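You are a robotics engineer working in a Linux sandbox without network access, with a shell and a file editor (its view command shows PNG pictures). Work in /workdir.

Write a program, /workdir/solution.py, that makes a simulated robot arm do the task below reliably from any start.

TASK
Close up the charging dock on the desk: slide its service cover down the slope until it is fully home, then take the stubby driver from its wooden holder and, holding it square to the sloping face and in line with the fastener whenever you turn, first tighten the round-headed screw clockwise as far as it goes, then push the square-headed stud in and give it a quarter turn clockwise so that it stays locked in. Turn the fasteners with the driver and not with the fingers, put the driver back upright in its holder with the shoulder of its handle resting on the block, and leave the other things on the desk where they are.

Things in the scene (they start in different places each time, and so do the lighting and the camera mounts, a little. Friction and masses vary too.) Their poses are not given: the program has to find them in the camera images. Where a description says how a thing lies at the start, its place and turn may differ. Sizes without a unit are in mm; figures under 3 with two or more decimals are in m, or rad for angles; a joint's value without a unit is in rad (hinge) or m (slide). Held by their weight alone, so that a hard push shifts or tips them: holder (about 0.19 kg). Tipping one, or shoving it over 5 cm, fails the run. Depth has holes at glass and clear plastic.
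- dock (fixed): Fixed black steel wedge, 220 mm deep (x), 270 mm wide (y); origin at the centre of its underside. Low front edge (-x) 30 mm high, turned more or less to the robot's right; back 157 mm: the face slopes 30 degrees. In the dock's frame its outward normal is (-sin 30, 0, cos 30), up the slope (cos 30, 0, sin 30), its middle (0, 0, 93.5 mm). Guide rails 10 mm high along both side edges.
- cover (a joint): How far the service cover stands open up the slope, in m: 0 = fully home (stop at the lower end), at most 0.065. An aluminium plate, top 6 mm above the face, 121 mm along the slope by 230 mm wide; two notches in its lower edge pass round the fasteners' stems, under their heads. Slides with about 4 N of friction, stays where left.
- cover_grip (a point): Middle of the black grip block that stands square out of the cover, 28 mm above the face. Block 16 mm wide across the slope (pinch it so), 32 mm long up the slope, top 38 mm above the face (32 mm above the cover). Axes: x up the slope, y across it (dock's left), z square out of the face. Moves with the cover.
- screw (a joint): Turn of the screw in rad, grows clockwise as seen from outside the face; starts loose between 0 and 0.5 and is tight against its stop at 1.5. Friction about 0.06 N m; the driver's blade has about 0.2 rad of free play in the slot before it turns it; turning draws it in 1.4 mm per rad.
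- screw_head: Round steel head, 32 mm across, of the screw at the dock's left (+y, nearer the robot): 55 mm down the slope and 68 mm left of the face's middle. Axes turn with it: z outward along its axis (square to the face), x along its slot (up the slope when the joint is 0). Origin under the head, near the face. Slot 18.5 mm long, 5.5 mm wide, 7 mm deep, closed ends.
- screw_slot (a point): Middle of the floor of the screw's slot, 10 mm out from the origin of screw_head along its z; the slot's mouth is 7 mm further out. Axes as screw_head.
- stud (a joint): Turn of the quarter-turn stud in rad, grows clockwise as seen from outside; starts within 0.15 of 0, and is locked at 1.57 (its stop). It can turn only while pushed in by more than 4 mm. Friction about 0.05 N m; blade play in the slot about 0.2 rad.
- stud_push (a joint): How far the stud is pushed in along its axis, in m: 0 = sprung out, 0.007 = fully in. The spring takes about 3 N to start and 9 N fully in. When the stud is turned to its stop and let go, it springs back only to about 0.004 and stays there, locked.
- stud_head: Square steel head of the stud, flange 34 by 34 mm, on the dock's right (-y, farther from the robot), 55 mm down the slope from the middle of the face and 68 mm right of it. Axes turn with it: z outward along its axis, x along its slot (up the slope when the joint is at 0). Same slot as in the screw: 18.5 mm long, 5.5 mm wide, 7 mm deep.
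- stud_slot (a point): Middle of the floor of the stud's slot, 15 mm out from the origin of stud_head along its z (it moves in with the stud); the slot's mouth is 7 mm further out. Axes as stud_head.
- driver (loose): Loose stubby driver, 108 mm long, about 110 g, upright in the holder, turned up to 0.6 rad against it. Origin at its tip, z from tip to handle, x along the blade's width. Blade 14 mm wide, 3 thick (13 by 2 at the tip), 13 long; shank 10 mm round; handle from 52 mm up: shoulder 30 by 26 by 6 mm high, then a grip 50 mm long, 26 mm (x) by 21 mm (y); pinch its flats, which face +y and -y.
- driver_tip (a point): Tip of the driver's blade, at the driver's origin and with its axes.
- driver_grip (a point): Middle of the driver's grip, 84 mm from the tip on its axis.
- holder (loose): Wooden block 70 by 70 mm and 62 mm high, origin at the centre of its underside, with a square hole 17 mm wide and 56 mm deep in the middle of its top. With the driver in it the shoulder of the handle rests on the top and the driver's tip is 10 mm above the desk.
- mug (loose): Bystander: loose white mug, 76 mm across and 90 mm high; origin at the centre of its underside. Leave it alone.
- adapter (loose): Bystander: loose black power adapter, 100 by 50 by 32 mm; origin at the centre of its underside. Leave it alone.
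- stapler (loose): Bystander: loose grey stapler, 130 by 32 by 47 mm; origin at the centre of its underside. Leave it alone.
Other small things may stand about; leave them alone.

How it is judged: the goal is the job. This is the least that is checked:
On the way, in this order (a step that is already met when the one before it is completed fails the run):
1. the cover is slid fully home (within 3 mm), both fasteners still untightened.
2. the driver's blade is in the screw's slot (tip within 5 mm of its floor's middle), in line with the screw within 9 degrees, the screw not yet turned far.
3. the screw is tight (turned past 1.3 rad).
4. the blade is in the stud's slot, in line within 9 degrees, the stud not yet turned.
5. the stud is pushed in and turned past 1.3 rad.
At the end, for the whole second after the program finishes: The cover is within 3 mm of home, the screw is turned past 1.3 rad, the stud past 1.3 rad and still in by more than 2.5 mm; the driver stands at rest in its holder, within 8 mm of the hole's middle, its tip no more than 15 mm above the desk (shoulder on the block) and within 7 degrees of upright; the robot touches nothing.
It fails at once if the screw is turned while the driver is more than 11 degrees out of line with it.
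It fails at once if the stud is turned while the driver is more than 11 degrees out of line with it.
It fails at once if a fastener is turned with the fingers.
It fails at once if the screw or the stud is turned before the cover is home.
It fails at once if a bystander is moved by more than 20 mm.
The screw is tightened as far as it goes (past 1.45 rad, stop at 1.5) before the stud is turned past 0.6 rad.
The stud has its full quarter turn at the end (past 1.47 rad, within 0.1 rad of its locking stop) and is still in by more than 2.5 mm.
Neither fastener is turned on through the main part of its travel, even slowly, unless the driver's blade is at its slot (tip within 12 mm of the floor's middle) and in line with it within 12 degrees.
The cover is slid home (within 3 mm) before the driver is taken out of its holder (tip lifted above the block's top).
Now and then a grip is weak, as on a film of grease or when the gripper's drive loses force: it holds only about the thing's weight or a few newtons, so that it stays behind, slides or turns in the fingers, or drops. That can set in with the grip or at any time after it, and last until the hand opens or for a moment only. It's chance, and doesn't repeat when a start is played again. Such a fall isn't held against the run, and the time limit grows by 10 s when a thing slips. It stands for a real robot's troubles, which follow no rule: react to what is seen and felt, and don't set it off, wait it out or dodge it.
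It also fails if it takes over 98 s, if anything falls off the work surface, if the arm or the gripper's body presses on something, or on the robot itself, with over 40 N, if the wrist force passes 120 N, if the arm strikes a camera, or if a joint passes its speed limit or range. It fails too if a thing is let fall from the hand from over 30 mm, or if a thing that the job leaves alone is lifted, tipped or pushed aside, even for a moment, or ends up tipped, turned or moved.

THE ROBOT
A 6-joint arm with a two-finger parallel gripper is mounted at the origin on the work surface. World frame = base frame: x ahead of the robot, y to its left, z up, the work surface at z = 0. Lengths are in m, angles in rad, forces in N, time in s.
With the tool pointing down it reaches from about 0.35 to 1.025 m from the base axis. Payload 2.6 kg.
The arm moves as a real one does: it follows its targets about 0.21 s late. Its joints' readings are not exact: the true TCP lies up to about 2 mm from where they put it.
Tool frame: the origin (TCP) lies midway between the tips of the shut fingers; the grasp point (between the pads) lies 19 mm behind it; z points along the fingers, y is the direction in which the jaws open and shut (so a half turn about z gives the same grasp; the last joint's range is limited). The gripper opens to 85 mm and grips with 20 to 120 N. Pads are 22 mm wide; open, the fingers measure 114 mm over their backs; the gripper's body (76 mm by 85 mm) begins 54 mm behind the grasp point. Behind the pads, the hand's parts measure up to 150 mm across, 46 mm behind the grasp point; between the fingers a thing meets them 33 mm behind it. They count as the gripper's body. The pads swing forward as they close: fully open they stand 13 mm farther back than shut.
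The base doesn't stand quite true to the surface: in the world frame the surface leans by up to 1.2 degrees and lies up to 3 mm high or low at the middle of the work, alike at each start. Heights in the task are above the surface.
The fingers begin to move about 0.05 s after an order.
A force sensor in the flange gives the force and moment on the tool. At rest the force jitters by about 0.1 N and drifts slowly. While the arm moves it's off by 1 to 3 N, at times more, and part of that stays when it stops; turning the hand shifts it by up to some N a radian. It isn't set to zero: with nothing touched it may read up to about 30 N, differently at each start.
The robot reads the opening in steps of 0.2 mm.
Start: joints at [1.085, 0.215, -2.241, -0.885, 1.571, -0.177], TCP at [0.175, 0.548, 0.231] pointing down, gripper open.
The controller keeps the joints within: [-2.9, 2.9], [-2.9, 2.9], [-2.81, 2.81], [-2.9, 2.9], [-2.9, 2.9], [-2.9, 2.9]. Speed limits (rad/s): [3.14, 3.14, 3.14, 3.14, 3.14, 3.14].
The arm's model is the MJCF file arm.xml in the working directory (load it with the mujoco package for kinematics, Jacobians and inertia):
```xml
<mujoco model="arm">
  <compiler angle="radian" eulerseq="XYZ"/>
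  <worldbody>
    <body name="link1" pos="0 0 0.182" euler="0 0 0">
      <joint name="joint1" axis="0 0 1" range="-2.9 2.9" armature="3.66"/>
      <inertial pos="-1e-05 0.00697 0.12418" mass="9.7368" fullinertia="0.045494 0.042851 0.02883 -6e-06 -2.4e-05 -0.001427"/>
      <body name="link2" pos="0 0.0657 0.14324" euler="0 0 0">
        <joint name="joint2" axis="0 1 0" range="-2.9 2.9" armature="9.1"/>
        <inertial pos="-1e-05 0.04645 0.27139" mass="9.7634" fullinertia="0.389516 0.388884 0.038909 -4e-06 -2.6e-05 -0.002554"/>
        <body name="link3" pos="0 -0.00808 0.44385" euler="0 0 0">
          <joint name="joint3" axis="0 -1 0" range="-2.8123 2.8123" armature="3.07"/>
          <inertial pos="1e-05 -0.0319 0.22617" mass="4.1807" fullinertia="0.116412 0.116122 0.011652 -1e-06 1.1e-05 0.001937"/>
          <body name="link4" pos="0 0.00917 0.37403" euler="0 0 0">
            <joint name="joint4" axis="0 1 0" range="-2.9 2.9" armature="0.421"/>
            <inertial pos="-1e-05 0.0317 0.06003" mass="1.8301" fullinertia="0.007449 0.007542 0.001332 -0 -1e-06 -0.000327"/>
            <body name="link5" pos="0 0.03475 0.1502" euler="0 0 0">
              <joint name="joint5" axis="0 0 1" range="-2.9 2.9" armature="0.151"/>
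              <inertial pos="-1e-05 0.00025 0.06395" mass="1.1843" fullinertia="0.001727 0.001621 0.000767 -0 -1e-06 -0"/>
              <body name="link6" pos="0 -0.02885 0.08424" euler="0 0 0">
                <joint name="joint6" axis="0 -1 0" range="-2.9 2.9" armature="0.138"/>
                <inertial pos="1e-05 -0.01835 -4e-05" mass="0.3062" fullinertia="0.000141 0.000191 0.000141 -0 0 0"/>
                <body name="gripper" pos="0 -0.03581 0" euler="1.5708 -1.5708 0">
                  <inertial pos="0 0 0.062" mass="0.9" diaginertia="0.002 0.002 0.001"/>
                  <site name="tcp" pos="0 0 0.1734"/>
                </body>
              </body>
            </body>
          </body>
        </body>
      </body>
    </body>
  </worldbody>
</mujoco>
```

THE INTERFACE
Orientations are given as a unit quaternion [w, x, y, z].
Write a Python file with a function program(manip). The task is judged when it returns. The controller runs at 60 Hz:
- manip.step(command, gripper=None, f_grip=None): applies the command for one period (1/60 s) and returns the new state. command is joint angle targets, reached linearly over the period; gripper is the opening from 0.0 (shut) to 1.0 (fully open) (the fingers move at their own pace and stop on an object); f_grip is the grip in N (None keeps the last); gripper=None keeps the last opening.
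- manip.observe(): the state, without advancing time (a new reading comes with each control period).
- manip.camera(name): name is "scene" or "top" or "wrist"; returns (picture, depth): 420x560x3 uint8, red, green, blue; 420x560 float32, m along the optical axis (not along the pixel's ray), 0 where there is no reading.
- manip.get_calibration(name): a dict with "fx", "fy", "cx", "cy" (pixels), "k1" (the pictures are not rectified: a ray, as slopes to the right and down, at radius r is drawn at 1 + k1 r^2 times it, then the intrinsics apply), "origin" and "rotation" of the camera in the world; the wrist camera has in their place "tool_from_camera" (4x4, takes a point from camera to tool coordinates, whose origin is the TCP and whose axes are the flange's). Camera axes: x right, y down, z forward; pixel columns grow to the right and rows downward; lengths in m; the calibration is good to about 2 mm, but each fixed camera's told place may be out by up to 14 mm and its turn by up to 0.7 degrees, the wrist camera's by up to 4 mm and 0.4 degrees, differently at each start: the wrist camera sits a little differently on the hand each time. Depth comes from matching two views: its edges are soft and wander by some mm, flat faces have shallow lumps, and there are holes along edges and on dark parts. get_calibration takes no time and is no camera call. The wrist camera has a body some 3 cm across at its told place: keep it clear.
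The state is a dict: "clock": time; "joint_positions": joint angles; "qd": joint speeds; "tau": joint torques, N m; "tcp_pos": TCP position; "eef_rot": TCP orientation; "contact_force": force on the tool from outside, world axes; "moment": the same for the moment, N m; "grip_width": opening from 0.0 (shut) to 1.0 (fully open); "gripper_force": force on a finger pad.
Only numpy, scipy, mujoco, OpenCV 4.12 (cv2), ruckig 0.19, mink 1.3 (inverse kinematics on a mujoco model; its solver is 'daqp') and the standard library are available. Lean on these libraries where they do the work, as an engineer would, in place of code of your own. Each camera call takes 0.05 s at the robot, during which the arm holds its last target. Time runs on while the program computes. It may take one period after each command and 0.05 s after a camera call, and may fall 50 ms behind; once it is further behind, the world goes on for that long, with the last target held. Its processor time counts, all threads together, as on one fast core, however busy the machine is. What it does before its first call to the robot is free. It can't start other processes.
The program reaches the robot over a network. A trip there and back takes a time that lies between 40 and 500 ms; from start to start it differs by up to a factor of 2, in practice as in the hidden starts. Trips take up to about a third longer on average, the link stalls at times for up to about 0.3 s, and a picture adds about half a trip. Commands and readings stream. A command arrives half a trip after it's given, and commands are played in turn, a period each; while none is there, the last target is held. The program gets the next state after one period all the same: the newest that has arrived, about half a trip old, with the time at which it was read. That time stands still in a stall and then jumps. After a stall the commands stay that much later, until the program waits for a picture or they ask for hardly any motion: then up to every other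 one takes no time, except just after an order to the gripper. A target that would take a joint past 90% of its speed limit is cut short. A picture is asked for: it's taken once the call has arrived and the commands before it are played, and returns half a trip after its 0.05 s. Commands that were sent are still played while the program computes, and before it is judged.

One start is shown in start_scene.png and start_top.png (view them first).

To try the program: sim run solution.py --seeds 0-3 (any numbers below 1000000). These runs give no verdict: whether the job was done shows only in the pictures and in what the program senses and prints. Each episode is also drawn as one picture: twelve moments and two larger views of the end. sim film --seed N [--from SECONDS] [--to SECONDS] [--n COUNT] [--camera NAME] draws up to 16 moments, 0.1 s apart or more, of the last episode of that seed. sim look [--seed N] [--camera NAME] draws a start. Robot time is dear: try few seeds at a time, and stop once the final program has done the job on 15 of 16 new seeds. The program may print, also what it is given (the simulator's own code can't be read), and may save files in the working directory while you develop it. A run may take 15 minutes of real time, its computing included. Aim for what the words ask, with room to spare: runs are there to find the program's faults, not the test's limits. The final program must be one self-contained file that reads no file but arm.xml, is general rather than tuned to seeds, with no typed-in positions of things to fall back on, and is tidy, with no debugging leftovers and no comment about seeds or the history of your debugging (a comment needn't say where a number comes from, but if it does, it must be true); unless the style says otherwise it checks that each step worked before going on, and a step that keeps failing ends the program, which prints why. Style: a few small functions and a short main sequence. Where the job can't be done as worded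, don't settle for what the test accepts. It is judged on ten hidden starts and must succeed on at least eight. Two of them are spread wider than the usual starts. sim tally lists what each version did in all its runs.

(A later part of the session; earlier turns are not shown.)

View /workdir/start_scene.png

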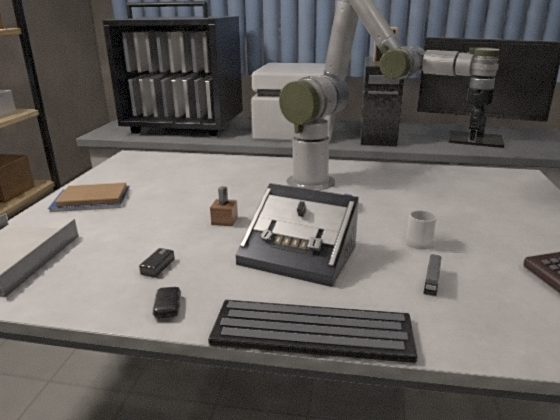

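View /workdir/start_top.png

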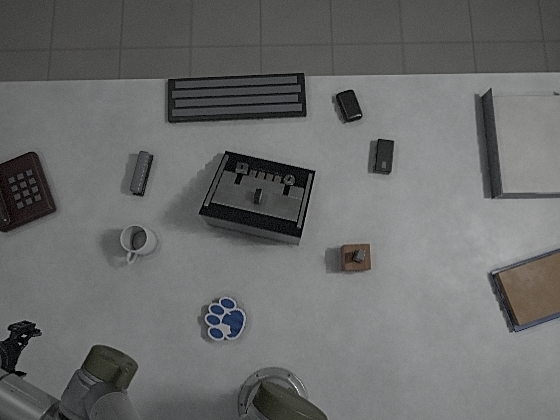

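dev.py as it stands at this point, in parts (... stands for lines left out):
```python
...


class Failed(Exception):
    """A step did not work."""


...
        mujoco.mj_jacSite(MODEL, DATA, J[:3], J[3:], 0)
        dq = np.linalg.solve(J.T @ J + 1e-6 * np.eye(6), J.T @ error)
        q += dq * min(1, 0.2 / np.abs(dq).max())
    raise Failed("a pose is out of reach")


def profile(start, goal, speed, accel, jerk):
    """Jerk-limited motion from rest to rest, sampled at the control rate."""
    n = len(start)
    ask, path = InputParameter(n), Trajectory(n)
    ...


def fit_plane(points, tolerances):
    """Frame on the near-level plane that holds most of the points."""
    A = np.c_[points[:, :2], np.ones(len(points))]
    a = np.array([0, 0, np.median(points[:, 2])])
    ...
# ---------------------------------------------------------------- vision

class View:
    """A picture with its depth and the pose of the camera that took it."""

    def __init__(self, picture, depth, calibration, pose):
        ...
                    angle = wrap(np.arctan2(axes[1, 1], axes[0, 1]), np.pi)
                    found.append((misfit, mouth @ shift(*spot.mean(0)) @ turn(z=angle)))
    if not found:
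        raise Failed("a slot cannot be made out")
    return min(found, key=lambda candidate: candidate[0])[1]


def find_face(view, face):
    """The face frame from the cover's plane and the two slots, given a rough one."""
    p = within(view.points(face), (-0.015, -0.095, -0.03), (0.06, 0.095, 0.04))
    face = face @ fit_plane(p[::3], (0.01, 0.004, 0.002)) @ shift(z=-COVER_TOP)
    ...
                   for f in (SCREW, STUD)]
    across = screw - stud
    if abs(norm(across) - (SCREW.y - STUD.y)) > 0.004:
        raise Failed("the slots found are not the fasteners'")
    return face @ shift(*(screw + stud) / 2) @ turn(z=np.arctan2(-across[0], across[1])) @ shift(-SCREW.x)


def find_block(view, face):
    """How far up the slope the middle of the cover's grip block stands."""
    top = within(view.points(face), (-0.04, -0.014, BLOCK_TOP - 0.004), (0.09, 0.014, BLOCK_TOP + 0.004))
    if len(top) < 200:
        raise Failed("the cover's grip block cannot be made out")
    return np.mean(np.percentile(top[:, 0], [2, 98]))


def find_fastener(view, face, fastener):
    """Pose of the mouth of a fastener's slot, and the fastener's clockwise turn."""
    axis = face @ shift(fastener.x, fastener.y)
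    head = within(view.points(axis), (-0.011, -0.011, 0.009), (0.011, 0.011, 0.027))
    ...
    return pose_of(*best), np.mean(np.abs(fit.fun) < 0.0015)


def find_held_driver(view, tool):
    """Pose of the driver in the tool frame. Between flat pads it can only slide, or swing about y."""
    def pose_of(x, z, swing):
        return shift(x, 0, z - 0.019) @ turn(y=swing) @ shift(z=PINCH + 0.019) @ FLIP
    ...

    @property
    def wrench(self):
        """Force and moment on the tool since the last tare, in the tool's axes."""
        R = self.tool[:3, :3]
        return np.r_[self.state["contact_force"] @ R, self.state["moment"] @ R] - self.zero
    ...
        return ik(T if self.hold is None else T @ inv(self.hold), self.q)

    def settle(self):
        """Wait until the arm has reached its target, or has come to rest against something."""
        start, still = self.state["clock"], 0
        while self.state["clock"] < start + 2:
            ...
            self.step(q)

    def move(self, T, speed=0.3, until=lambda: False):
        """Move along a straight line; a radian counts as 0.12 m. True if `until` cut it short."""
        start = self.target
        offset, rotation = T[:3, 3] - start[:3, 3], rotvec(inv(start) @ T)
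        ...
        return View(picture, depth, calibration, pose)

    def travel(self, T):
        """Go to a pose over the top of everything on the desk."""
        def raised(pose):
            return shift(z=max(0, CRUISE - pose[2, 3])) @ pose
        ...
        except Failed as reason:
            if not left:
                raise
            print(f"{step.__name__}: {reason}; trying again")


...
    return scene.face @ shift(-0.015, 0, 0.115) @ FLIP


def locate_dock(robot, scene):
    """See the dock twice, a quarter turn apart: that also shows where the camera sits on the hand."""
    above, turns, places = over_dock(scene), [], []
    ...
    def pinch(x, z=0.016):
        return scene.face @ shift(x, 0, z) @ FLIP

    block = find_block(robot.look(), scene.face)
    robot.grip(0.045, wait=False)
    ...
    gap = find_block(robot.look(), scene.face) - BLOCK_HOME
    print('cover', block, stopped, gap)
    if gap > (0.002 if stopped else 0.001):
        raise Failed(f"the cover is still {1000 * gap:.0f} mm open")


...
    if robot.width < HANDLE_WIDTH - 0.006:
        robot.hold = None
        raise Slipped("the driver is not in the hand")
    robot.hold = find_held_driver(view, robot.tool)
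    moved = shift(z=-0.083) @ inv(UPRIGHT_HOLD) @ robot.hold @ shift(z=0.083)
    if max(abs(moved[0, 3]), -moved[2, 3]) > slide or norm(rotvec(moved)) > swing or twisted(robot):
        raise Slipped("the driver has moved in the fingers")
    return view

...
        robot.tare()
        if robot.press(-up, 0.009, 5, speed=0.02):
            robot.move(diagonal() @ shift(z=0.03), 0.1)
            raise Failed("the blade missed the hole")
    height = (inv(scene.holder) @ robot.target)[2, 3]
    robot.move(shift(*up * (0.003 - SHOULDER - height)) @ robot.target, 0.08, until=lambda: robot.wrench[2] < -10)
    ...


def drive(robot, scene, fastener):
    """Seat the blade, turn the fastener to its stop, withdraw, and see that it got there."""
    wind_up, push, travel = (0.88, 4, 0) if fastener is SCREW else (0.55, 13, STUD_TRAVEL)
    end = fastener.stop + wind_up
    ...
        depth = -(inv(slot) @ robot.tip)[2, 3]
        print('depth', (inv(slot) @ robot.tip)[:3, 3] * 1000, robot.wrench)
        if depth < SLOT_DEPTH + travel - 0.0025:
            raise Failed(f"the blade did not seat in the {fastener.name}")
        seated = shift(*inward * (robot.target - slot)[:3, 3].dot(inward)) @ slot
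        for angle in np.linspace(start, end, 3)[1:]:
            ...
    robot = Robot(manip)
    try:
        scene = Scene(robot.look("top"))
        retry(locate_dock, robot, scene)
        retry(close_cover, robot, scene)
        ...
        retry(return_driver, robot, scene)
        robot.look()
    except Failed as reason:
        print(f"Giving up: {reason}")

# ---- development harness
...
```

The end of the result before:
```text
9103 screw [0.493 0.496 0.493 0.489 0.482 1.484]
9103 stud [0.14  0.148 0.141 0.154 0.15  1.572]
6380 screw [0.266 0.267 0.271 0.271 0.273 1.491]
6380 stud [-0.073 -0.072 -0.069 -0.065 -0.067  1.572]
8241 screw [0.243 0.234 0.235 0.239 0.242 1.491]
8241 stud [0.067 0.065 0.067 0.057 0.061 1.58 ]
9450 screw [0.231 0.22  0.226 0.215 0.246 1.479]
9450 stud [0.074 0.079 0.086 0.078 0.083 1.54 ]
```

```bash
cd /workdir; cat > solution.py <<'E'
"""Close the charging dock: slide the cover home, tighten the screw, lock the stud, stow the driver.

Poses are 4x4 matrices, in the world unless said otherwise. The face frame has its origin in the middle
of the dock's face, x up the slope and z out of it. The holder's frame lies in the middle of its top.
The driver's frame is the task's: origin at the tip, z towards the handle.
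"""
from collections import namedtuple
from itertools import product

import cv2
import mujoco
import numpy as np
from numpy.linalg import inv, norm
from ruckig import InputParameter, Ruckig, Trajectory
from scipy.optimize import least_squares
from scipy.spatial.transform import Rotation

cv2.setNumThreads(1)
MODEL = mujoco.MjModel.from_xml_path("arm.xml")
DATA = mujoco.MjData(MODEL)
DT, OPENING = 1 / 60, 0.085
CRUISE = 0.19  # height at which the fingers or the driver's tip clear the dock

SLOPE, FACE_HEIGHT, COVER_TOP, BLOCK_TOP = np.radians(30), 0.0935, 0.006, 0.038
BLOCK_HOME = -0.001  # with the cover home, its grip block stands over the middle of the face
HOLDER_TOP, SLOT_DEPTH = 0.062, 0.007
SHOULDER, HANDLE_MIDDLE, DRIVER_LENGTH, HANDLE_WIDTH = 0.052, 0.083, 0.108, 0.021
PINCH = 0.063  # from the driver's tip to the fingertips

# travel: how far it is pushed in. wind_up: how far the blade must turn on past the stop to get it there;
# the screw stiffens to over 1 N m, and with much more wind-up the blade cams out.
Fastener = namedtuple("Fastener", "name x y mouth stop travel wind_up max_push max_torque")
SCREW = Fastener("screw", -0.055, 0.068, 0.017, 1.5, 0, 0.84, 8, 1.45)
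STUD = Fastener("stud", -0.055, -0.068, 0.022, 1.57, 0.007, 0.5, 16, 0.9)

# Shapes as boxes, each a middle and half sizes. The hand is half open, with its camera and wrist.
DRIVER = np.array([[0, 0, 6.5, 7, 1.5, 6.5], [0, 0, 32.5, 5, 5, 19.5],
                   [0, 0, 55, 15, 13, 3], [0, 0, 83, 13, 10.5, 25]]) / 1000
HAND = np.array([[0, 0, -26, 11, 34, 25], [0, 0, -75, 22, 70, 27], [0, 0, -130, 44, 48, 58],
                 [66, 14, -143, 25, 25, 25], [0, 0, -230, 60, 60, 55]]) / 1000


class Failed(Exception):
    """A step did not work."""


# ---------------------------------------------------------------- geometry

def shift(x=0.0, y=0.0, z=0.0):
    T = np.eye(4)
    T[:3, 3] = x, y, z
    return T


def turn(x=0.0, y=0.0, z=0.0):
    T = np.eye(4)
    T[:3, :3] = Rotation.from_rotvec([x, y, z]).as_matrix()
    return T


FLIP = turn(y=np.pi)
STRAIGHT_HOLD = shift(z=PINCH) @ FLIP


def apply(T, points):
    return np.asarray(points) @ T[:3, :3].T + T[:3, 3]


def rotvec(T):
    return Rotation.from_matrix(T[:3, :3]).as_rotvec()


def yaw(T):
    return np.arctan2(T[1, 0], T[0, 0])


def apart(A, B):
    """Level distance between two poses."""
    return norm((A - B)[:2, 3])


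def within(points, low, high):
    return points[((points > low) & (points < high)).all(1)]


def off_shape(shape, points):
    """Signed distance of each point from a shape made of boxes."""
    d = np.abs(points[:, None] - shape[:, :3]) - shape[:, 3:]
    return (norm(np.maximum(d, 0), axis=2) + np.minimum(d.max(2), 0)).min(1)


def fit_plane(points, tolerances):
    """Frame on the near-level plane that holds most of the points."""
    A = np.c_[points[:, :2], np.ones(len(points))]
    a = np.array([0, 0, np.median(points[:, 2])])
    for tolerance in tolerances:
        near = np.abs(A @ a - points[:, 2]) < tolerance
        a = np.linalg.lstsq(A[near], points[near, 2], rcond=None)[0]
    tilt = np.hypot(a[0], a[1]) + 1e-12
    return shift(z=a[2]) @ turn(*np.array([a[1], -a[0]]) * np.arctan(tilt) / tilt)


def patches(points, cell):
    """Label of the patch that each point belongs to, seen from above."""
    ij = tuple(np.int32((points[:, :2] - points[:, :2].min(0)) / cell).T)
    grid = np.zeros((ij[0].max() + 1, ij[1].max() + 1), np.uint8)
    grid[ij] = 1
    return cv2.connectedComponents(grid)[1][ij]


def largest_patch(points, cell, name, least=100):
    if len(points) < least:
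        raise Failed(f"the {name} is not in sight")
    labels = patches(points, cell)
    return points[labels == np.bincount(labels).argmax()]


def rectangle(points):
    """Pose (x along the long side), length and width of the box round some level points."""
    centre, (length, width), degrees = cv2.minAreaRect(np.float32(points[:, :2]))
    if length < width:
        length, width, degrees = width, length, degrees + 90
    return shift(*centre, np.median(points[:, 2])) @ turn(z=np.radians(degrees)), length, width


# ---------------------------------------------------------------- vision

class View:
    """A picture with its depth and the pose of the camera that took it."""

    def __init__(self, picture, depth, calibration, pose):
        self.picture, self.depth, self.pose, self.k1 = picture, depth, pose, calibration["k1"]
        self.focal = np.array([calibration["fx"], calibration["fy"]])
        self.centre = np.array([calibration["cx"], calibration["cy"]])
        v, u = np.nonzero(depth > 0)
        drawn = (np.c_[u, v] - self.centre) / self.focal
        ray = drawn / (1 + self.k1 * (drawn ** 2).sum(1, keepdims=True))
        self.cloud = np.c_[ray, np.ones(len(ray))] * depth[v, u, None]
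        self.colours = picture[v, u]

    def points(self, frame=np.eye(4)):
        return apply(inv(frame) @ self.pose, self.cloud)

    def project(self, points):
        """Pixel and depth of points in the world."""
        p = apply(inv(self.pose), points)
        ray = p[..., :2] / p[..., 2:]
        return ray * (1 + self.k1 * (ray ** 2).sum(-1, keepdims=True)) * self.focal + self.centre, p[..., 2]

    def rectified(self, frame, half, cell):
        """Grey picture of a square in the frame's xy plane, and each of its pixels' place in the frame."""
        x, y = np.meshgrid(*[np.arange(-half, half, cell)] * 2)
        places = np.dstack([x, y, 0 * x])
        grey = np.float32(cv2.cvtColor(self.picture, cv2.COLOR_RGB2GRAY))
        return cv2.remap(grey, np.float32(self.project(apply(frame, places))[0]), None, cv2.INTER_LINEAR), places

    def lacks(self, points):
        """Mask of the points that lie where this view saw free space."""
        nearest = cv2.erode(np.where(self.depth > 0, self.depth, 99).astype(np.float32), np.ones((3, 3)))
        pixels, depth = self.project(points)
        u, v = np.clip(np.int32(pixels + 0.5), 0, np.array(nearest.shape[::-1]) - 1).T
        return (nearest[v, u] - depth > 0.009) & (nearest[v, u] < 99)


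def in_reach(points):
    reach = np.hypot(points[:, 0], points[:, 1])
    return (reach > 0.2) & (reach < 1.05) & (np.abs(points[:, 2] - 0.07) < 0.13)


def survey(view):
    """Rough poses of the desk, the dock's face and the holder, from the top camera."""
    keep = in_reach(view.points())
    desk = fit_plane(view.points()[keep][::7], (0.02, 0.01, 0.005, 0.004))
    points = view.points(desk)
    keep &= points[:, 2] > 0.022
    points, colours = points[keep], view.colours[keep].astype(float)
    labels = patches(points, 0.005)
    things = [labels == label for label in np.nonzero(np.bincount(labels) > 150)[0]]
    dock_misfit, face = min((as_dock(points[t]) for t in things), key=lambda match: match[0])
    holder_misfit, holder = min((as_holder(points[t], colours[t]) for t in things), key=lambda match: match[0])
    if dock_misfit > 0.15 or holder_misfit > 0.05:
        raise Failed("the top camera does not show both the dock and the holder")
    return desk, desk @ face, desk @ holder


def as_dock(thing):
    """How unlike the dock a thing is, and its face frame if it is the dock."""
    band = thing[np.abs(thing[:, 2] - FACE_HEIGHT) < 0.03]
    if len(band) < 1000:
        return np.inf, None
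    inner = thing[norm((thing - np.median(band, 0))[:, :2], axis=1) < 0.075]
    if len(inner) < 300:
        return np.inf, None
    normal = fit_plane(inner, (1, 0.015, 0.008))[:3, 2]
    heading = turn(z=np.arctan2(-normal[1], -normal[0]))
    inner, band = apply(inv(heading), inner), apply(inv(heading), band)
    x = np.median(inner[:, 0] - (inner[:, 2] - FACE_HEIGHT - COVER_TOP) / np.tan(SLOPE))
    y = np.mean(np.percentile(band[np.abs(band[:, 0] - x) < 0.05, 1], [3, 97]))
    return abs(np.arccos(normal[2]) - SLOPE), heading @ shift(x, y, FACE_HEIGHT) @ turn(y=-SLOPE)


def as_holder(thing, colours):
    """How unlike the holder a thing is, and its pose if it is the holder."""
    red, green, blue = colours.T
    wood = thing[(np.abs(thing[:, 2] - HOLDER_TOP) < 0.012) & (red > 1.12 * green) & (red > 1.3 * blue)]
    if len(wood) < 100:
        return np.inf, None
    top, length, width = rectangle(largest_patch(wood, 0.005, "holder"))
    height = thing[norm(thing[:, :2] - top[:2, 3], axis=1) < 0.05, 2].max(initial=0)
    return abs(length - 0.07) + abs(width - 0.07) + abs(height - 0.118) / 2, top


def find_slot(view, mouth):
    """Pose of the dark slot that lies in the xy plane of `mouth`, near its origin and its x axis."""
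    cell = 0.00025
    grey, places = view.rectified(mouth, 0.022, cell)
    grey = cv2.GaussianBlur(grey, (0, 0), 1.2)
    steel = cv2.morphologyEx(grey, cv2.MORPH_CLOSE, np.ones((41, 41), np.uint8))
    found = []
    for share in np.arange(0.15, 0.7, 0.05):
        _, labels, stats, _ = cv2.connectedComponentsWithStats(np.uint8(grey < share * steel))
        for label in np.nonzero(np.abs(stats[:, cv2.CC_STAT_AREA] * cell ** 2 - 100e-6) < 40e-6)[0]:
            spot = places[labels == label, :2]
            spread, axes = np.linalg.eigh(np.cov(spot.T))
            misfit = norm(np.sqrt(12 * spread) - [0.0055, 0.0185])
            if misfit < 0.0025 and norm(spot.mean(0)) < 0.007:
                found.append((misfit, *spot.mean(0), np.arctan2(axes[1, 1], axes[0, 1])))
    if not found:
        raise Failed("a slot cannot be made out")
    _, x, y, angle = min(found)
    # The head's edges run along the slot, and shadows sway them less than they sway the dark patch.
    shade = np.log(grey + 10)
    slopes = cv2.Scharr(shade, -1, 1, 0) + 1j * cv2.Scharr(shade, -1, 0, 1)
    beside = (np.abs(apply(inv(shift(x, y) @ turn(z=angle)), places)) < (0.007, 0.011, 1)).all(2)
    return mouth @ shift(x, y) @ turn(z=np.angle(-np.sum(slopes[beside] ** 2)) / 2)


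def find_fastener(view, face, fastener):
    """Pose of the mouth of a fastener's slot, and the fastener's clockwise turn."""
    axis = face @ shift(fastener.x, fastener.y)
    head = within(view.points(axis), (-0.011, -0.011, 0.009), (0.011, 0.011, 0.027))
    height = np.percentile(largest_patch(head, 0.003, fastener.name)[:, 2], 60)
    slot = find_slot(view, axis @ shift(z=height) @ turn(z=-fastener.stop / 2))
    return slot, -yaw(inv(face) @ slot)


def find_face(view, face):
    """The face frame from the cover's plane and the two slots, given a rough one."""
    cover = within(view.points(face), (-0.015, -0.095, -0.04), (0.06, 0.095, 0.05))
    face = face @ fit_plane(largest_patch(cover, 0.005, "cover")[::3], (0.01, 0.004, 0.002)) @ shift(z=-COVER_TOP)
    slots = []
    for f in (SCREW, STUD):
        head = within(view.points(face), (f.x - 0.06, f.y - 0.06, 0.013), (f.x + 0.06, f.y + 0.06, 0.026))
        x, y, _ = np.median(largest_patch(head, 0.002, f.name), 0)
        slots.append((inv(face) @ find_fastener(view, face @ shift(x - f.x, y - f.y), f)[0])[:2, 3])
    across = slots[0] - slots[1]
    if abs(norm(across) - (SCREW.y - STUD.y)) > 0.004:
        raise Failed("the slots found are not the fasteners'")
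    return face @ shift(*np.mean(slots, 0)) @ turn(z=np.arctan2(-across[0], across[1])) @ shift(-SCREW.x)


def find_block(view, face):
    """How far up the slope the middle of the cover's grip block stands."""
    top = within(view.points(face), (-0.04, -0.014, BLOCK_TOP - 0.004), (0.09, 0.014, BLOCK_TOP + 0.004))
    return np.mean(np.percentile(largest_patch(top, 0.004, "cover's grip block")[:, 0], [2, 98]))


def find_holder(view, holder):
    """Pose of the holder, given a rough one."""
    points = within(view.points(holder), (-0.085, -0.085, -0.025), (0.085, 0.085, 0.02))
    middle = largest_patch(within(points, (-0.035, -0.035, -1), (0.035, 0.035, 1)), 0.003, "holder")
    level = np.abs(points[:, 2] - np.percentile(middle[:, 2], 65)) < 0.0025
    top, length, width = rectangle(largest_patch(points[level], 0.002, "holder"))
    if width < 0.065 or length > 0.077:
        raise Failed("the holder's outline cannot be made out")
    return holder @ top


def find_standing_driver(view, holder):
    """Pose of the driver from the top of its handle, or None if it is not seated in the holder."""
    height = DRIVER_LENGTH - SHOULDER
    top = within(view.points(holder), (-0.025, -0.025, height - 0.003), (0.025, 0.025, height + 0.003))
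    if len(top) < 300:
        return None
    top = top[np.abs(top[:, 2] - np.median(top[:, 2])) < 0.002]
    return holder @ rectangle(largest_patch(top, 0.0015, "driver"))[0] @ shift(z=-DRIVER_LENGTH)


def fit_driver(points, pose_of, guesses):
    """Put the driver on the points, from the best of the guesses: its pose, and the share of points it explains."""
    points = points[::max(1, len(points) // 400)]

    def misfit(x):
        return off_shape(DRIVER, apply(inv(pose_of(*x)), points))

    best = min(guesses, key=lambda x: np.minimum(np.abs(misfit(x)), 0.005).sum())
    for scale in (0.002, 0.0005):
        best = least_squares(misfit, best, loss="cauchy", f_scale=scale, ftol=1e-4, max_nfev=25).x
    return pose_of(*best), np.mean(np.abs(misfit(best)) < 0.0015)


def find_held_driver(view, tool, width):
    """Pose of the driver in the tool frame. Between flat pads it can only slide, or swing about y."""
    roll = turn(z=np.pi / 2 if width > HANDLE_WIDTH + 0.0025 else 0)

    def pose_of(x, z, swing):
        return shift(x, 0, z) @ turn(y=swing / 0.03) @ shift(z=HANDLE_MIDDLE) @ FLIP @ roll

    points = within(view.points(tool), (-0.07, -0.006, -0.05), (0.07, 0.006, 0.022))
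    if len(points) < 300:
        raise Failed("the driver cannot be seen in the hand")
    hold, share = fit_driver(points, pose_of, [(0, PINCH - HANDLE_MIDDLE, 0)])
    if share < 0.9:
        guesses = product((-0.008, 0, 0.008), np.arange(-0.025, 0.025, 0.005), 0.03 * np.arange(-1.9, 1.9, 0.15))
        hold, share = fit_driver(points, pose_of, guesses)
    if share < 0.6:
        raise Failed("the driver's pose in the hand cannot be made out")
    return hold


def find_lying_driver(points):
    """Pose of the driver that these points, seen from above, belong to."""
    middle = points.mean(0)
    axis = np.linalg.svd(points - middle, full_matrices=False)[2][0]
    fits = []
    for sign, roll in product((1, -1), (0, np.pi / 2)):
        start = shift(*middle)
        start[:3, :3] = Rotation.align_vectors([sign * axis, [0, 0, 1]], [[0, 0, 1], [0, 1, 0]], [np.inf, 1])[0].as_matrix()

        def pose_of(x, y, z, *tilt, start=start, roll=roll):
            return start @ shift(x, y, z) @ turn(*np.array(tilt) / 0.03) @ turn(z=roll) @ shift(z=-0.075)

        guesses = [(0, y, z, 0, 0, 0) for y in (-0.011, -0.008, -0.005) for z in np.arange(-0.012, 0.02, 0.003)]
        fits.append(fit_driver(points, pose_of, guesses))
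    driver, share = max(fits, key=lambda fit: fit[1])
    if share < 0.5:
        raise Failed("the fallen driver cannot be made out")
    return driver


# ---------------------------------------------------------------- the arm

def fk(q):
    DATA.qpos[:] = q
    mujoco.mj_kinematics(MODEL, DATA)
    T = shift(*DATA.site_xpos[0])
    T[:3, :3] = DATA.site_xmat[0].reshape(3, 3)
    return T


def ik(T, near=None):
    """Joints for a tool pose, elbow up and within the limits; None if there are none."""
    q = np.array([np.arctan2(T[1, 3], T[0, 3]), 0.45, -1.9, -0.8, 1.57, 0] if near is None else near)
    J = np.zeros((6, 6))
    for _ in range(50):
        now = fk(q)
        error = np.r_[T[:3, 3] - now[:3, 3], rotvec(T @ inv(now))]
        if norm(error) < 1e-5:
            q = (q + np.pi) % (2 * np.pi) - np.pi
            return q if (np.abs(q) < MODEL.jnt_range[:, 1] - 0.04).all() and q[2] < 0 and q[4] > 0.3 else None
        mujoco.mj_comPos(MODEL, DATA)
        mujoco.mj_jacSite(MODEL, DATA, J[:3], J[3:], 0)
        dq = np.linalg.solve(J.T @ J + 1e-6 * np.eye(6), J.T @ error)
        q += dq * min(1, 0.3 / np.abs(dq).max())
    return None


def clearance(T, obstacles):
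    """Room that the hand and the forearm have at a tool pose; -inf if the arm cannot come down on to it."""
    above, q = ik(shift(z=CRUISE) @ T), ik(T)
    if q is None or above is None or abs(above[5] - q[5]) > 1.5:
        return -np.inf
    fk(q)
    forearm = np.linspace(DATA.body("link4").xpos, DATA.body("link6").xpos, 5)
    arm = norm(obstacles[:, None] - forearm, axis=2).min(1) - 0.08
    return np.partition(np.minimum(arm, off_shape(HAND, apply(inv(T), obstacles))), 3)[3]


def profile(start, goal, speed, accel, jerk):
    """Jerk-limited motion from rest to rest, sampled at the control rate."""
    n = len(start)
    ask, path = InputParameter(n), Trajectory(n)
    ask.current_position, ask.target_position = list(start), list(goal)
    ask.max_velocity, ask.max_acceleration, ask.max_jerk = [speed] * n, [accel] * n, [jerk] * n
    Ruckig(n).calculate(ask, path)
    for t in np.arange(DT, path.duration + DT, DT):
        yield np.array(path.at_time(min(t, path.duration))[0])


class Robot:
    """Motion, sensing and the gripper. Motions place the driver's tip while it is held, else the tool."""

    def __init__(self, manip):
        self.manip, self.state = manip, manip.observe()
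        self.q = np.array(self.state["joint_positions"])
        self.start = fk(self.q)
        self.camera_fix, self.zero = np.eye(4), np.zeros(6)
        self.hold = np.eye(4)  # the driver's pose in the tool frame
        self.holding = False
        self.firm = False  # it is held straight, and has not slipped

    @property
    def tool(self):
        return fk(self.state["joint_positions"])

    @property
    def tip(self):
        return self.tool @ self.hold

    @property
    def target(self):
        return fk(self.q) @ self.hold

    @property
    def width(self):
        return self.state["grip_width"] * OPENING

    @property
    def wrench(self):
        """Force and moment on the tool since the last tare, in the tool's axes."""
        R = self.tool[:3, :3]
        return np.r_[self.state["contact_force"] @ R, self.state["moment"] @ R] - self.zero

    def step(self, q=None, **gripper):
        self.q = self.q if q is None else q
        self.state = self.manip.step(self.q, **gripper)
        self.firm = self.firm and abs(self.width - HANDLE_WIDTH) < 0.0025

    def joints_for(self, T, near=None):
        q = ik(T @ inv(self.hold), near)
        if q is None:
            raise Failed("a pose is out of reach")
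        return q

    def settle(self):
        """Wait until the arm has reached its target, or has come to rest against something."""
        start, still = self.state["clock"], 0
        while self.state["clock"] < start + 1.2:
            self.step()
            still = still + 1 if np.abs(self.state["qd"]).max() < 0.012 else 0
            late = np.abs(self.state["joint_positions"] - self.q).max()
            if (still and late < 0.002) or (still > 3 and self.state["clock"] > start + 0.7):
                return

    def tare(self):
        self.settle()
        self.zero = self.zero + self.wrench

    def swing(self, T):
        """Move through free space, along a line in joint space; gently while carrying the driver."""
        for q in profile(self.q, self.joints_for(T), *((1.6, 3, 15) if self.holding else (2, 4.5, 30))):
            self.step(q)

    def move(self, T, speed=0.3, until=lambda: False):
        """Move along a straight line; a radian counts as 0.12 m. True if `until` cut it short."""
        start = self.target
        offset, rotation = T[:3, 3] - start[:3, 3], rotvec(inv(start) @ T)
        length = max(norm(offset), 0.12 * norm(rotation), 1e-6)
        for (s,) in profile([0], [length], speed, 0.9, 9):
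            self.step(self.joints_for(shift(*offset * s / length) @ start @ turn(*rotation * s / length), self.q))
            if until():
                return True
        return False

    def travel(self, T):
        """Go to a pose over the top of everything on the desk."""
        for height in CRUISE + np.arange(0, 0.15, 0.02):
            up, over = [shift(z=max(0, height - pose[2, 3])) @ pose for pose in (self.target, T)]
            path = np.linspace(self.joints_for(up, self.q), self.joints_for(over), 9)
            if min((fk(q) @ self.hold)[2, 3] for q in path) > CRUISE - 0.01:
                break
        self.move(up)
        self.swing(over)
        self.move(T)

    def open(self, width, wait=False):
        self.hold, self.holding, self.firm = np.eye(4), False, False
        self.step(gripper=width / OPENING)
        deadline = self.state["clock"] + 1.2
        while wait and self.width < width - 0.004 and self.state["clock"] < deadline:
            self.step()

    def close(self, force):
        self.step(gripper=0.0, f_grip=force)
        deadline = self.state["clock"] + 1.1
        while self.state["gripper_force"] < 0.85 * force and self.state["clock"] < deadline:
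            self.step()

    def look(self, name="wrist"):
        self.settle()
        picture, depth = self.manip.camera(name)
        calibration = self.manip.get_calibration(name)
        self.step()
        if name == "wrist":
            pose = self.tool @ self.camera_fix @ calibration["tool_from_camera"]
        else:
            pose = shift(*calibration["origin"])
            pose[:3, :3] = Rotation.from_quat(calibration["rotation"], scalar_first=True).as_matrix()
        return View(picture, depth, calibration, pose)

    def look_at_hold(self, slide=0.005, swing=0.08):
        """Take a picture and measure the driver in the hand; past these limits the hold is no longer firm."""
        view = self.look()
        if self.width < 0.008:
            self.open(OPENING)
            raise Failed("the driver has slipped out of the hand")
        firm, self.firm = self.firm, False
        self.hold = find_held_driver(view, self.tool, self.width)
        x, _, z = apply(inv(STRAIGHT_HOLD) @ self.hold, [0, 0, HANDLE_MIDDLE]) - [0, 0, HANDLE_MIDDLE]
        if firm and max(abs(x), -z) < slide and norm(rotvec(FLIP @ self.hold)) < swing:
            self.hold, self.firm = shift(*self.hold[:3, 3]) @ FLIP, True
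        return view


class Scene:
    """Where things are: first as the top camera sees them, then as the wrist camera does."""

    def __init__(self, view):
        self.first_view = view
        self.desk, self.face, self.holder = survey(view)
        self.rough = self.face, self.holder
        self.angles = {}  # each fastener's turn, as last seen
        self.misses = 0  # how often the blade has missed a slot
        self.driver_out = False  # the driver is not in its holder

    def top_camera_error(self, place):
        """What takes the top camera's points near a place to where the wrist camera would see them."""
        rough, fine = min(zip(self.rough, (self.face, self.holder)), key=lambda pair: apart(pair[0], place))
        return shift(*(fine - rough)[:3, 3])

    def over_dock(self):
        return self.face @ shift(-0.015, 0, 0.115) @ FLIP

    def over(self, place, height):
        """Tool pose square to the desk above a place, the camera on the side away from the base."""
        x, y, _ = apply(inv(self.desk), place[:3, 3])
        heading = self.desk @ turn(z=np.arctan2(-y, -x))
        heading[:3, 3] = place[:3, 3]
        return heading @ shift(z=height) @ FLIP


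# ---------------------------------------------------------------- the dock and its cover

def locate_dock(robot, scene):
    """See the dock twice, a quarter turn apart, which also shows where the camera sits on the hand."""
    above, turns, places = scene.over_dock(), [], []
    robot.move(shift(z=max(0, 0.28 - robot.target[2, 3])) @ robot.target)
    for spin in (np.pi / 2, 0):
        robot.swing(above @ turn(z=spin))
        view = robot.look()
        scene.face = find_face(view, scene.face)
        turns.append((inv(above) @ robot.tool)[:2, :2])
        places.append(apply(inv(above) @ scene.face, [SCREW.x, 0, SCREW.mouth])[:2])
    scene.angles = {f: find_fastener(view, scene.face, f)[1] for f in (SCREW, STUD)}
    robot.camera_fix = shift(*np.linalg.solve(turns[0] - turns[1], places[1] - places[0]))
    scene.face = robot.tool @ robot.camera_fix @ inv(robot.tool) @ scene.face


def close_cover(robot, scene):
    """Pinch the grip block, slide it down against the stop, let go, and see that the cover is home."""
    def pinch(x, z=0.016):
        return scene.face @ shift(x, 0, z) @ FLIP

    block = find_block(robot.look(), scene.face)
    robot.open(0.045)
    robot.move(pinch(block, 0.055))
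    robot.move(pinch(block), 0.12)
    robot.settle()
    robot.close(25)
    robot.move(pinch(min(block, BLOCK_HOME + 0.003)), 0.07)
    robot.move(pinch(BLOCK_HOME - 0.002), 0.012)
    robot.settle()
    robot.open(0.04, wait=True)
    robot.move(pinch(BLOCK_HOME, 0.05))
    robot.open(OPENING)
    robot.move(scene.over_dock())
    gap = find_block(robot.look(), scene.face) - BLOCK_HOME
    if gap > 0.0015:
        raise Failed(f"the cover is still {1000 * gap:.0f} mm open")


# ---------------------------------------------------------------- the driver and its holder

def take_driver(robot, scene):
    """Lift the driver out of its holder with a fresh grip, and see that it comes along."""
    driver = stow_driver(robot, scene)
    if driver[:3, 0] @ robot.tool[:3, 0] > 0:
        driver = driver @ turn(z=np.pi)
    grasp = driver @ inv(STRAIGHT_HOLD)
    robot.open(0.05)
    robot.move(grasp @ shift(z=-0.055))
    robot.move(grasp, 0.12)
    robot.settle()
    robot.close(80)
    robot.hold, robot.holding = STRAIGHT_HOLD, True
    robot.move(driver @ shift(z=0.02), 0.1)
    robot.firm = True
    robot.look_at_hold(slide=0.003, swing=0.05)
    if not robot.firm:
        raise Failed("the driver slid in the fingers")
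    robot.move(driver @ shift(z=0.07), 0.15)
    scene.driver_out = True


def stow_driver(robot, scene):
    """Wherever the driver is, get it seated in its holder with the hand open above it; returns its pose."""
    if scene.driver_out and not robot.holding:
        pick_up_fallen(robot, scene)
    if robot.holding:
        put_in_holder(robot, scene)
    above = scene.over(scene.holder, 0.12)
    robot.open(OPENING)
    upright = robot.target[:3, 2] @ above[:3, 2] > 0.99
    if upright and apart(robot.target, above) < 0.03:
        robot.move(shift(*(above - robot.target)[:3, 3]) @ robot.target)
    else:
        robot.travel(above)
    view = robot.look()
    scene.holder = find_holder(view, scene.holder)
    driver = find_standing_driver(view, scene.holder)
    scene.driver_out = driver is None
    if scene.driver_out:
        raise Failed("the driver is not seated in its holder")
    return driver


def hole_entry(scene, hold):
    """Pose of the driver at the hole's mouth that suits the arm best; a diagonal leaves the blade most room."""
    points = apply(scene.top_camera_error(scene.holder), scene.first_view.points()[::9])
    points = points[np.abs(norm(points[:, :2] - scene.holder[:2, 3], axis=1) - 0.28) < 0.22]
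    points = points[points[:, 2] < CRUISE]
    options = []
    for eighth in range(8):
        entry = scene.holder @ turn(z=eighth * np.pi / 4)
        tool = entry @ shift(z=-SHOULDER) @ inv(hold)
        q = ik(tool)
        if q is not None:
            room = min(clearance(tool, points), 0.02)
            options.append((room + 0.008 * (eighth % 2) - 0.001 * norm(q[4:] - [1.57, 0]), room, entry))
    _, room, entry = max(options, key=lambda option: option[0], default=(0, -1, None))
    return entry if room > 0 else None


def put_in_holder(robot, scene):
    """Lower the driver into the hole until its shoulder rests on the block, and let go."""
    robot.look_at_hold()
    if apart(robot.tip, scene.holder) > 0.012 or (inv(scene.holder) @ robot.tip)[2, 3] > -0.005:
        enter_hole(robot, scene)
    depth = SHOULDER + (inv(scene.holder) @ robot.target)[2, 3]
    up = scene.holder[:3, 2]
    robot.tare()
    for distance, speed in ((max(0, depth - 0.004), 0.07), (min(depth, 0.004) + 0.0005, 0.02)):
        if robot.move(shift(*-up * distance) @ robot.target, speed, until=lambda: norm(robot.wrench[:3]) > 12):
            break
    robot.settle()
    robot.open(0.045, wait=True)
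    robot.move(shift(*up * 0.06) @ robot.target)
    scene.driver_out = False


def enter_hole(robot, scene):
    entry = hole_entry(scene, robot.hold)
    if entry is None:
        raise Failed("the hand has no room at the holder")
    robot.travel(entry @ shift(z=0.035))
    for _ in range(3):  # a loosely held driver swings as the hand turns
        view = robot.look_at_hold()
        if robot.tip[:3, 2] @ entry[:3, 2] > np.cos(0.06):
            break
        robot.move(entry @ shift(z=0.035), 0.1)
    try:
        entry[:3, 3] = find_holder(view, scene.holder)[:3, 3]
    except Failed:
        pass  # the hand hides too much of it: go by where it was last seen
    robot.move(entry @ shift(z=0.004), 0.1)
    robot.move(entry @ shift(z=-0.005), 0.025)
    robot.look_at_hold()
    if (inv(entry) @ robot.tip)[2, 3] > -0.0025:
        robot.move(shift(z=0.03) @ robot.target, 0.1)
        raise Failed("the blade missed the hole")


def pick_up_fallen(robot, scene):
    """Find the driver as the thing that was not there at the start, and pinch its handle."""
    robot.open(OPENING)
    robot.travel(robot.start)
    points = robot.look("top").points()
    points = points[in_reach(points) & (norm(points[:, :2] - robot.start[:2, 3], axis=1) > 0.15)]
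    spot = shift(*np.median(largest_patch(new_points(scene, points, np.eye(4)), 0.005, "fallen driver", 30), 0))
    error = scene.top_camera_error(spot)
    spot = error @ spot
    robot.travel(scene.over(spot, max(0.12, CRUISE - spot[2, 3])))
    seen = robot.look().points()
    seen = seen[(norm(seen[:, :2] - spot[:2, 3], axis=1) < 0.1) & (seen[:, 2] < robot.tool[2, 3] - 0.01)]
    driver = find_lying_driver(largest_patch(new_points(scene, seen, error), 0.004, "fallen driver"))
    far = apply(error, points[::7])
    obstacles = np.r_[seen[::11], far[np.abs(norm(far[:, :2] - spot[:2, 3], axis=1) - 0.3) < 0.2]]
    grasp = lying_grasp(scene, driver, obstacles[off_shape(DRIVER, apply(inv(driver), obstacles)) > 0.006])
    robot.open(0.045)
    robot.travel(shift(z=0.03) @ grasp)
    robot.move(grasp, 0.06)
    robot.settle()
    robot.close(80)
    robot.move(shift(z=0.06) @ grasp, 0.1)
    robot.hold, robot.holding = inv(grasp) @ driver, True


def new_points(scene, points, error):
    """Those of the points that were not there at the start, apart from the cover's grip block."""
    points = points[scene.first_view.lacks(apply(inv(error), points))]
    face = error @ inv(scene.top_camera_error(scene.face)) @ scene.face
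    return points[(np.abs(apply(inv(face), points) - (BLOCK_HOME, 0, 0)) > (0.022, 0.013, 0.05)).any(1)]


def lying_grasp(scene, driver, obstacles):
    """A pinch on the handle that has room both here and at the holder, leaning along the driver if it can."""
    driver = max((driver @ turn(z=k * np.pi / 2) for k in range(4)), key=lambda pose: pose[2, 0])
    for lean, along, spin in product(np.radians([45, 60, 75, 90]), (0.078, 0.09, 0.068), (0, np.pi)):
        height = 0.011 * np.cos(lean) - 0.007  # keeps the pads' low corners above what the handle lies on
        grasp = driver @ shift(height, 0, along) @ turn(y=lean) @ FLIP @ turn(z=np.pi + spin)
        if clearance(grasp, obstacles) > 0 and hole_entry(scene, inv(grasp) @ driver) is not None:
            return grasp
    raise Failed("the fallen driver lies where the hand cannot get at it")


# ---------------------------------------------------------------- the fasteners

def fasten(robot, scene, fastener):
    """Seat the blade, turn the fastener to its stop, withdraw, and see that it got there."""
    if not robot.firm:
        retry(take_driver, robot, scene)
    slot = approach(robot, scene, fastener)
    if is_done(scene, fastener, slot):
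        return
    if not robot.firm:
        raise Failed("the driver has moved in the fingers")
    try:
        seat_blade(robot, scene, fastener, slot)
        turn_to_stop(robot, fastener, scene.angles[fastener])
    finally:
        height = (inv(slot) @ robot.target)[2, 3]
        robot.move(shift(*slot[:3, 2] * (0.006 - height)) @ robot.target, 0.025)
    slot = sight(robot, scene, fastener, slot @ turn(z=yaw(inv(slot) @ robot.target)))
    if not is_done(scene, fastener, slot):
        raise Failed(f"the {fastener.name} has only reached {scene.angles[fastener]:.2f} rad")


def is_done(scene, fastener, slot):
    """At its stop and, if it is the stud, staying in."""
    sunk = fastener.mouth - (inv(scene.face) @ slot)[2, 3]
    return scene.angles[fastener] > fastener.stop - 0.035 and (not fastener.travel or sunk > 0.002)


def approach(robot, scene, fastener):
    """Bring the blade over the slot, the way round that leaves the last joint room for the stroke."""
    angle = scene.angles[fastener]
    slot = scene.face @ shift(fastener.x, fastener.y, fastener.mouth) @ turn(z=-angle)
    q = ik(slot @ inv(robot.hold))
    if q is None or q[5] + fastener.stop + fastener.wind_up - angle > 2.83:
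        slot = slot @ turn(z=np.pi)
    if apart(robot.target, slot) > 0.16 or (inv(slot) @ robot.target)[2, 2] < 0.99:
        robot.travel(slot @ shift(0.013, 0, 0.05))
    elif apart(robot.target, slot) > 0.03 or abs(yaw(inv(slot) @ robot.target)) > 1:
        robot.move(shift(*slot[:3, 2] * 0.015) @ robot.target)
        robot.swing(slot @ shift(0.013, 0, 0.028))
    return sight(robot, scene, fastener, slot)


def sight(robot, scene, fastener, pose):
    """Hover just behind the slot, where the camera sees all of it past the blade, and measure it."""
    robot.move(pose @ shift(0.013, 0, 0.013), 0.15)
    slot, scene.angles[fastener] = find_fastener(robot.look_at_hold(), scene.face, fastener)
    return slot if slot[:3, 0] @ pose[:3, 0] > 0 else slot @ turn(z=np.pi)


def seat_blade(robot, scene, fastener, slot):
    """Put the tip on the slot's floor, with the stud pushed in. After a miss, aim a little to one side."""
    slot = slot @ shift(y=(0, 0.0012, -0.0012)[scene.misses % 3])
    full = SLOT_DEPTH + fastener.travel
    robot.move(slot @ shift(z=0.008), 0.1)
    robot.move(slot @ shift(z=0.003), 0.03)
    robot.tare()
    for _ in range(2):  # the push can slide the driver up to its shoulder
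        robot.move(slot @ shift(z=-full - 0.0015), 0.016, until=lambda: -robot.wrench[2] > fastener.max_push)
        robot.look_at_hold()
        if not robot.firm:
            raise Failed("the driver has moved in the fingers")
        if -(inv(slot) @ robot.tip)[2, 3] > full - 0.002:
            return
    scene.misses += 1
    raise Failed(f"the blade did not seat in the {fastener.name}")


def turn_to_stop(robot, fastener, angle):
    """Turn clockwise against the stop, then back just far enough to take the load off the blade."""
    def overloaded():
        return not robot.firm or -robot.wrench[5] > fastener.max_torque

    seated, stroke = robot.target, fastener.stop + fastener.wind_up - angle
    robot.move(seated @ turn(z=-stroke), 0.1, until=overloaded)
    robot.settle()
    wound = 0.1 + 0.5 * abs(robot.wrench[5]) + max(0, robot.width - HANDLE_WIDTH) / 0.024
    turned = -yaw(inv(seated) @ robot.target)
    robot.move(seated @ turn(z=-np.clip(turned - wound, 0, fastener.stop + 0.2 - angle)), 0.12)
    robot.settle()


# ---------------------------------------------------------------- the job

def retry(step, *arguments, tries=4):
    for left in reversed(range(tries)):
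        try:
            return step(*arguments)
        except Failed as reason:
            if not left:
                raise
            print(f"{step.__name__}: {reason}; trying again")


def survey_desk(robot):
    return Scene(robot.look("top"))


def program(manip):
    robot = Robot(manip)
    try:
        scene = retry(survey_desk, robot)
        retry(locate_dock, robot, scene)
        retry(close_cover, robot, scene)
        retry(fasten, robot, scene, SCREW)
        retry(fasten, robot, scene, STUD)
        retry(stow_driver, robot, scene)
        print(f"Done: screw at {scene.angles[SCREW]:.2f} rad, stud at {scene.angles[STUD]:.2f} rad, driver stowed.")
    except Failed as reason:
        print(f"Giving up: {reason}")
E
cat > trace.py <<'E'

def _wrap(name, after):
    f=globals()[name]
    def g(*a):
        r=f(*a); after(r,*a); return r
    g.__name__=name; globals()[name]=g
import os
_V=True
_wrap('locate_dock',lambda r,ro,sc:print('fix',ro.camera_fix[:3,3]*1e3,'yaw',np.degrees(yaw(sc.face)),'rough err',(sc.face-sc.rough[0])[:3,3]*1e3))
_wrap('find_block',lambda r,*a:print('block',r))
def _h(r,v,t,w):
    sw=np.degrees(np.arctan2(-r[0,2],-r[2,2]))
    if abs(sw)>2 or abs(r[2,3]-PINCH)>.0015 or abs(r[0,3])>.002 or abs(w-.0201)>.0005: print('held',r[:3,3]*1e3,sw,w*1e3)
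_wrap('find_held_driver',_h)
_wrap('sight',lambda r,ro,sc,f,p:print(f.name,(inv(sc.face)@r)[:3,3]*1e3,sc.angles[f]))
_wrap('seat_blade',lambda r,ro,sc,f,s:print(' seated',(inv(s)@ro.tip)[:3,3]*1e3,ro.wrench[:3],'tilt',np.degrees(np.arccos((inv(s)@ro.tip)[2,2]))))
_wrap('turn_to_stop',lambda r,ro,f,a:print(' unwound',ro.wrench,'peakMz',max(-(s['moment']@fk(s['joint_positions'])[:3,2]-ro.zero[5]) for q,s in _R.log[-240:])))
_wrap('stow_driver',lambda r,ro,sc:print('stowed',(inv(sc.holder)@r)[:3,3]*1e3,'holder',sc.holder[:3,3]))
_wrap('find_lying_driver',lambda r,p:print('lying',len(p),r[:3,3],r[:3,2],r[:3,0]))
_wrap('lying_grasp',lambda r,sc,d,o:print('grasp',r[:3,3],r[:3,2],r[:3,0]))
E
cat solution.py trace.py harness.py > dev.py; sim run dev.py --seeds 4-7
```

```text
seed 4: ran (57.7 s, 0.45 s of it while the program computed)
  peaks (forces smoothed over 0.04 s; joint_speed as a share of its limit): {'wrist_N': 34.51, 'joint_speed': 0.63}
  printed:
    [5.9] fix [-0.7631  0.3853  0.    ] yaw 156.6549 rough err [11.1333  2.2565  6.6365]
    [6.3] block 0.0463
    [12.7] block -0.0015
    [15.5] stowed [  0.9336  -1.8172 -52.2131] holder [ 0.5875 -0.3539  0.0615]
    [23.5] screw [-54.6487  68.2741  16.7848] 0.2481
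    [26.1]  seated [-1.8065  0.2039 -6.2082] [-1.4138  0.2646 -8.2135] tilt 0.2606
    [31.2]  unwound [  4.046    5.6234 -10.2867  -0.928   -0.263   -0.0632] peakMz 1.4251
    [33.2] screw [-54.6704  67.814   15.152 ] 1.5008
    [36.5] stud [-54.9037 -67.854   22.0832] 0.1316
    [39.4]  seated [ -1.5037   0.6346 -13.5788] [  0.0674   1.1299 -10.3381] tilt 0.2171
    [44.2]  unwound [  3.2886   2.3002 -10.1726  -0.0754  -0.4917  -0.0348] peakMz 0.6314
    [46.3] stud [-54.5322 -68.6013  18.0127] 1.5700
    [56.2] stowed [ -1.6069  -1.0749 -52.2771] holder [ 0.5865 -0.3548  0.0621]
    [56.2] Done: screw at 1.50 rad, stud at 1.57 rad, driver stowed.
    data/r_6650.pkl
seed 5: ran (56.26 s, 0.62 s of it while the program computed)
  peaks (forces smoothed over 0.04 s; joint_speed as a share of its limit): {'wrist_N': 24.47, 'joint_speed': 0.63}
  printed:
    [5.5] fix [-3.726  -0.9774  0.    ] yaw 162.8156 rough err [5.2196 2.03   3.9339]
    [5.8] block 0.0548
    [12.2] block -0.0016
    [15.1] stowed [  0.3263   0.5002 -52.6716] holder [ 0.306  -0.3729  0.0689]
    [22.9] screw [-55.3496  68.0114  16.5773] 0.1181
    [25.3]  seated [-0.4971  0.3712 -7.3431] [-0.0575 -0.173  -4.7757] tilt 0.1279
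    [30.4]  unwound [ -1.2228 -15.258   -9.145    1.1283  -0.5962   0.3466] peakMz 1.1761
    [32.2] screw [-55.4693  67.2738  14.8704] 1.5003
    [35.3] stud [-54.959  -68.2157  22.2254] 0.1134
    [38.3]  seated [ -0.2989   0.3949 -14.5323] [ 0.9791  0.8546 -7.5985] tilt 0.1532
    [42.9]  unwound [ -2.2189 -18.1437  -7.3427   1.7976  -0.8411   0.355 ] peakMz 0.2777
    [44.9] stud [-54.5274 -69.0035  18.0746] 1.5715
    [54.7] stowed [  0.8431  -0.2203 -52.6631] holder [ 0.3053 -0.373   0.0694]
    [54.7] Done: screw at 1.50 rad, stud at 1.57 rad, driver stowed.
    data/r_7779.pkl
seed 6: ran (79.44 s, 0.75 s of it while the program computed)
  peaks (forces smoothed over 0.04 s; joint_speed as a share of its limit): {'wrist_N': 31.09, 'joint_speed': 0.63}
  printed:
    [5.7] fix [-0.4419 -0.8683  0.    ] yaw 165.7526 rough err [7.6812 2.5312 0.1965]
    [6.0] block 0.0462
    [12.4] block -0.0017
    [15.1] stowed [ -0.3539   1.1342 -52.5712] holder [ 0.4765 -0.3759  0.0713]
    [23.7] screw [-55.0976  68.2201  16.7187] 0.0459
    [26.4] held [12.6821  0.     62.6752] 2.3498 19.8984
    [26.9] fasten: the driver has moved in the fingers; trying again
    [27.8] held [12.5932  0.     62.7877] 2.2814 19.8984
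    [31.6] held [12.5462  0.     62.7288] 2.3815 19.8984
    [33.2] held [12.7856  0.     62.8391] 2.5010 19.8984
    [37.0] stowed [ -0.2965  -0.9275 -52.4861] holder [ 0.476  -0.3767  0.0717]
    [40.2] held [-2.4137  0.     63.8791] -0.5552 20.0656
    [45.1] held [-2.3698  0.     63.9752] -0.5785 20.0656
    [45.1] screw [-55.0221  68.2121  16.7132] 0.0567
    [47.5]  seated [-0.895  -0.0984 -7.2666] [ 0.6314  0.6608 -4.994 ] tilt 0.1336
    [53.3]  unwound [ -1.4173  17.4672 -20.1357  -2.105   -0.8841  -0.1781] peakMz 1.6300
    [54.9] screw [-55.1165  67.4752  15.4362] 1.4859
    [57.9] stud [-54.8654 -68.0556  21.7681] 0.1117
    [60.7]  seated [ -0.9421   0.7583 -13.6876] [-1.1726 -1.2594 -7.8049] tilt 0.2040
    [65.7]  unwound [  1.4542  12.3038 -13.8635  -0.5147  -0.3965  -0.2403] peakMz 0.9816
    [67.8] stud [-54.905  -68.6551  17.8056] 1.5646
    [72.3] held [-2.2823  0.     63.8638] -0.5456 20.0656
    [77.8] stowed [ -1.5098  -1.3808 -52.524 ] holder [ 0.4753 -0.3762  0.0718]
    [77.8] Done: screw at 1.49 rad, stud at 1.56 rad, driver stowed.
    data/r_0151.pkl
seed 7: ran (57.08 s, 0.59 s of it while the program computed)
  peaks (forces smoothed over 0.04 s; joint_speed as a share of its limit): {'wrist_N': 28.68, 'joint_speed': 0.63}
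  printed:
    [5.5] fix [0.0809 1.2037 0.    ] yaw 161.2412 rough err [6.4284 3.0063 5.8294]
    [5.8] block 0.0464
    [12.1] block -0.0009
    [14.8] stowed [  0.5822   1.1539 -52.3231] holder [ 0.3895 -0.4569  0.0706]
    [23.0] held [-0.8026  0.     67.4829] -0.6080 20.0656
    [23.0] screw [-54.1113  67.7272  16.6983] 0.2319
    [25.3] held [-0.2921  0.     67.4803] -0.2544 20.0656
    [25.3]  seated [-1.5033  0.3502 -6.8076] [-1.538   0.1696 -8.0118] tilt 0.1765
    [31.0]  unwound [ 2.0732 -9.0057 -9.0549  0.6073 -0.4753 -0.047 ] peakMz 1.5016
    [32.6] held [-1.4462  0.     67.5459] -1.0367 20.0656
    [32.6] screw [-54.7496  67.1799  15.3073] 1.4891
    [35.6] held [-0.7858  0.     67.5196] -0.6161 20.0656
    [35.6] stud [-54.6056 -68.4273  22.3761] 0.1071
    [38.8] held [-1.3114  0.     67.5014] -0.9491 20.0656
    [38.8]  seated [ -0.4369   0.4902 -14.1973] [ 0.9298  0.8484 -8.4085] tilt 0.1993
    [43.6]  unwound [  2.4206  -9.0476 -15.9798   0.4669  -0.5692  -0.0484] peakMz 0.6565
    [45.6] held [-0.8982  0.     67.5569] -0.7169 20.0656
    [45.6] stud [-54.8264 -68.6234  18.0416] 1.5683
    [45.8] held [-1.4405  0.     67.5196] -0.9864 20.0656
    [50.4] held [-0.7274  0.     67.4551] -0.6022 20.0656
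    [51.9] held [-0.9566  0.     67.4832] -0.6978 20.0656
    [55.6] stowed [ -2.5216  -0.4857 -52.2607] holder [ 0.3898 -0.4569  0.0711]
    [55.6] Done: screw at 1.49 rad, stud at 1.57 rad, driver stowed.
    data/r_5842.pkl
seed 4 drawn, picture: /workdir/pics/film_22_4.png
seed 5 drawn, picture: /workdir/pics/film_22_5.png
seed 6 drawn, picture: /workdir/pics/film_22_6.png
seed 7 drawn, picture: /workdir/pics/film_22_7.png
4 run
```

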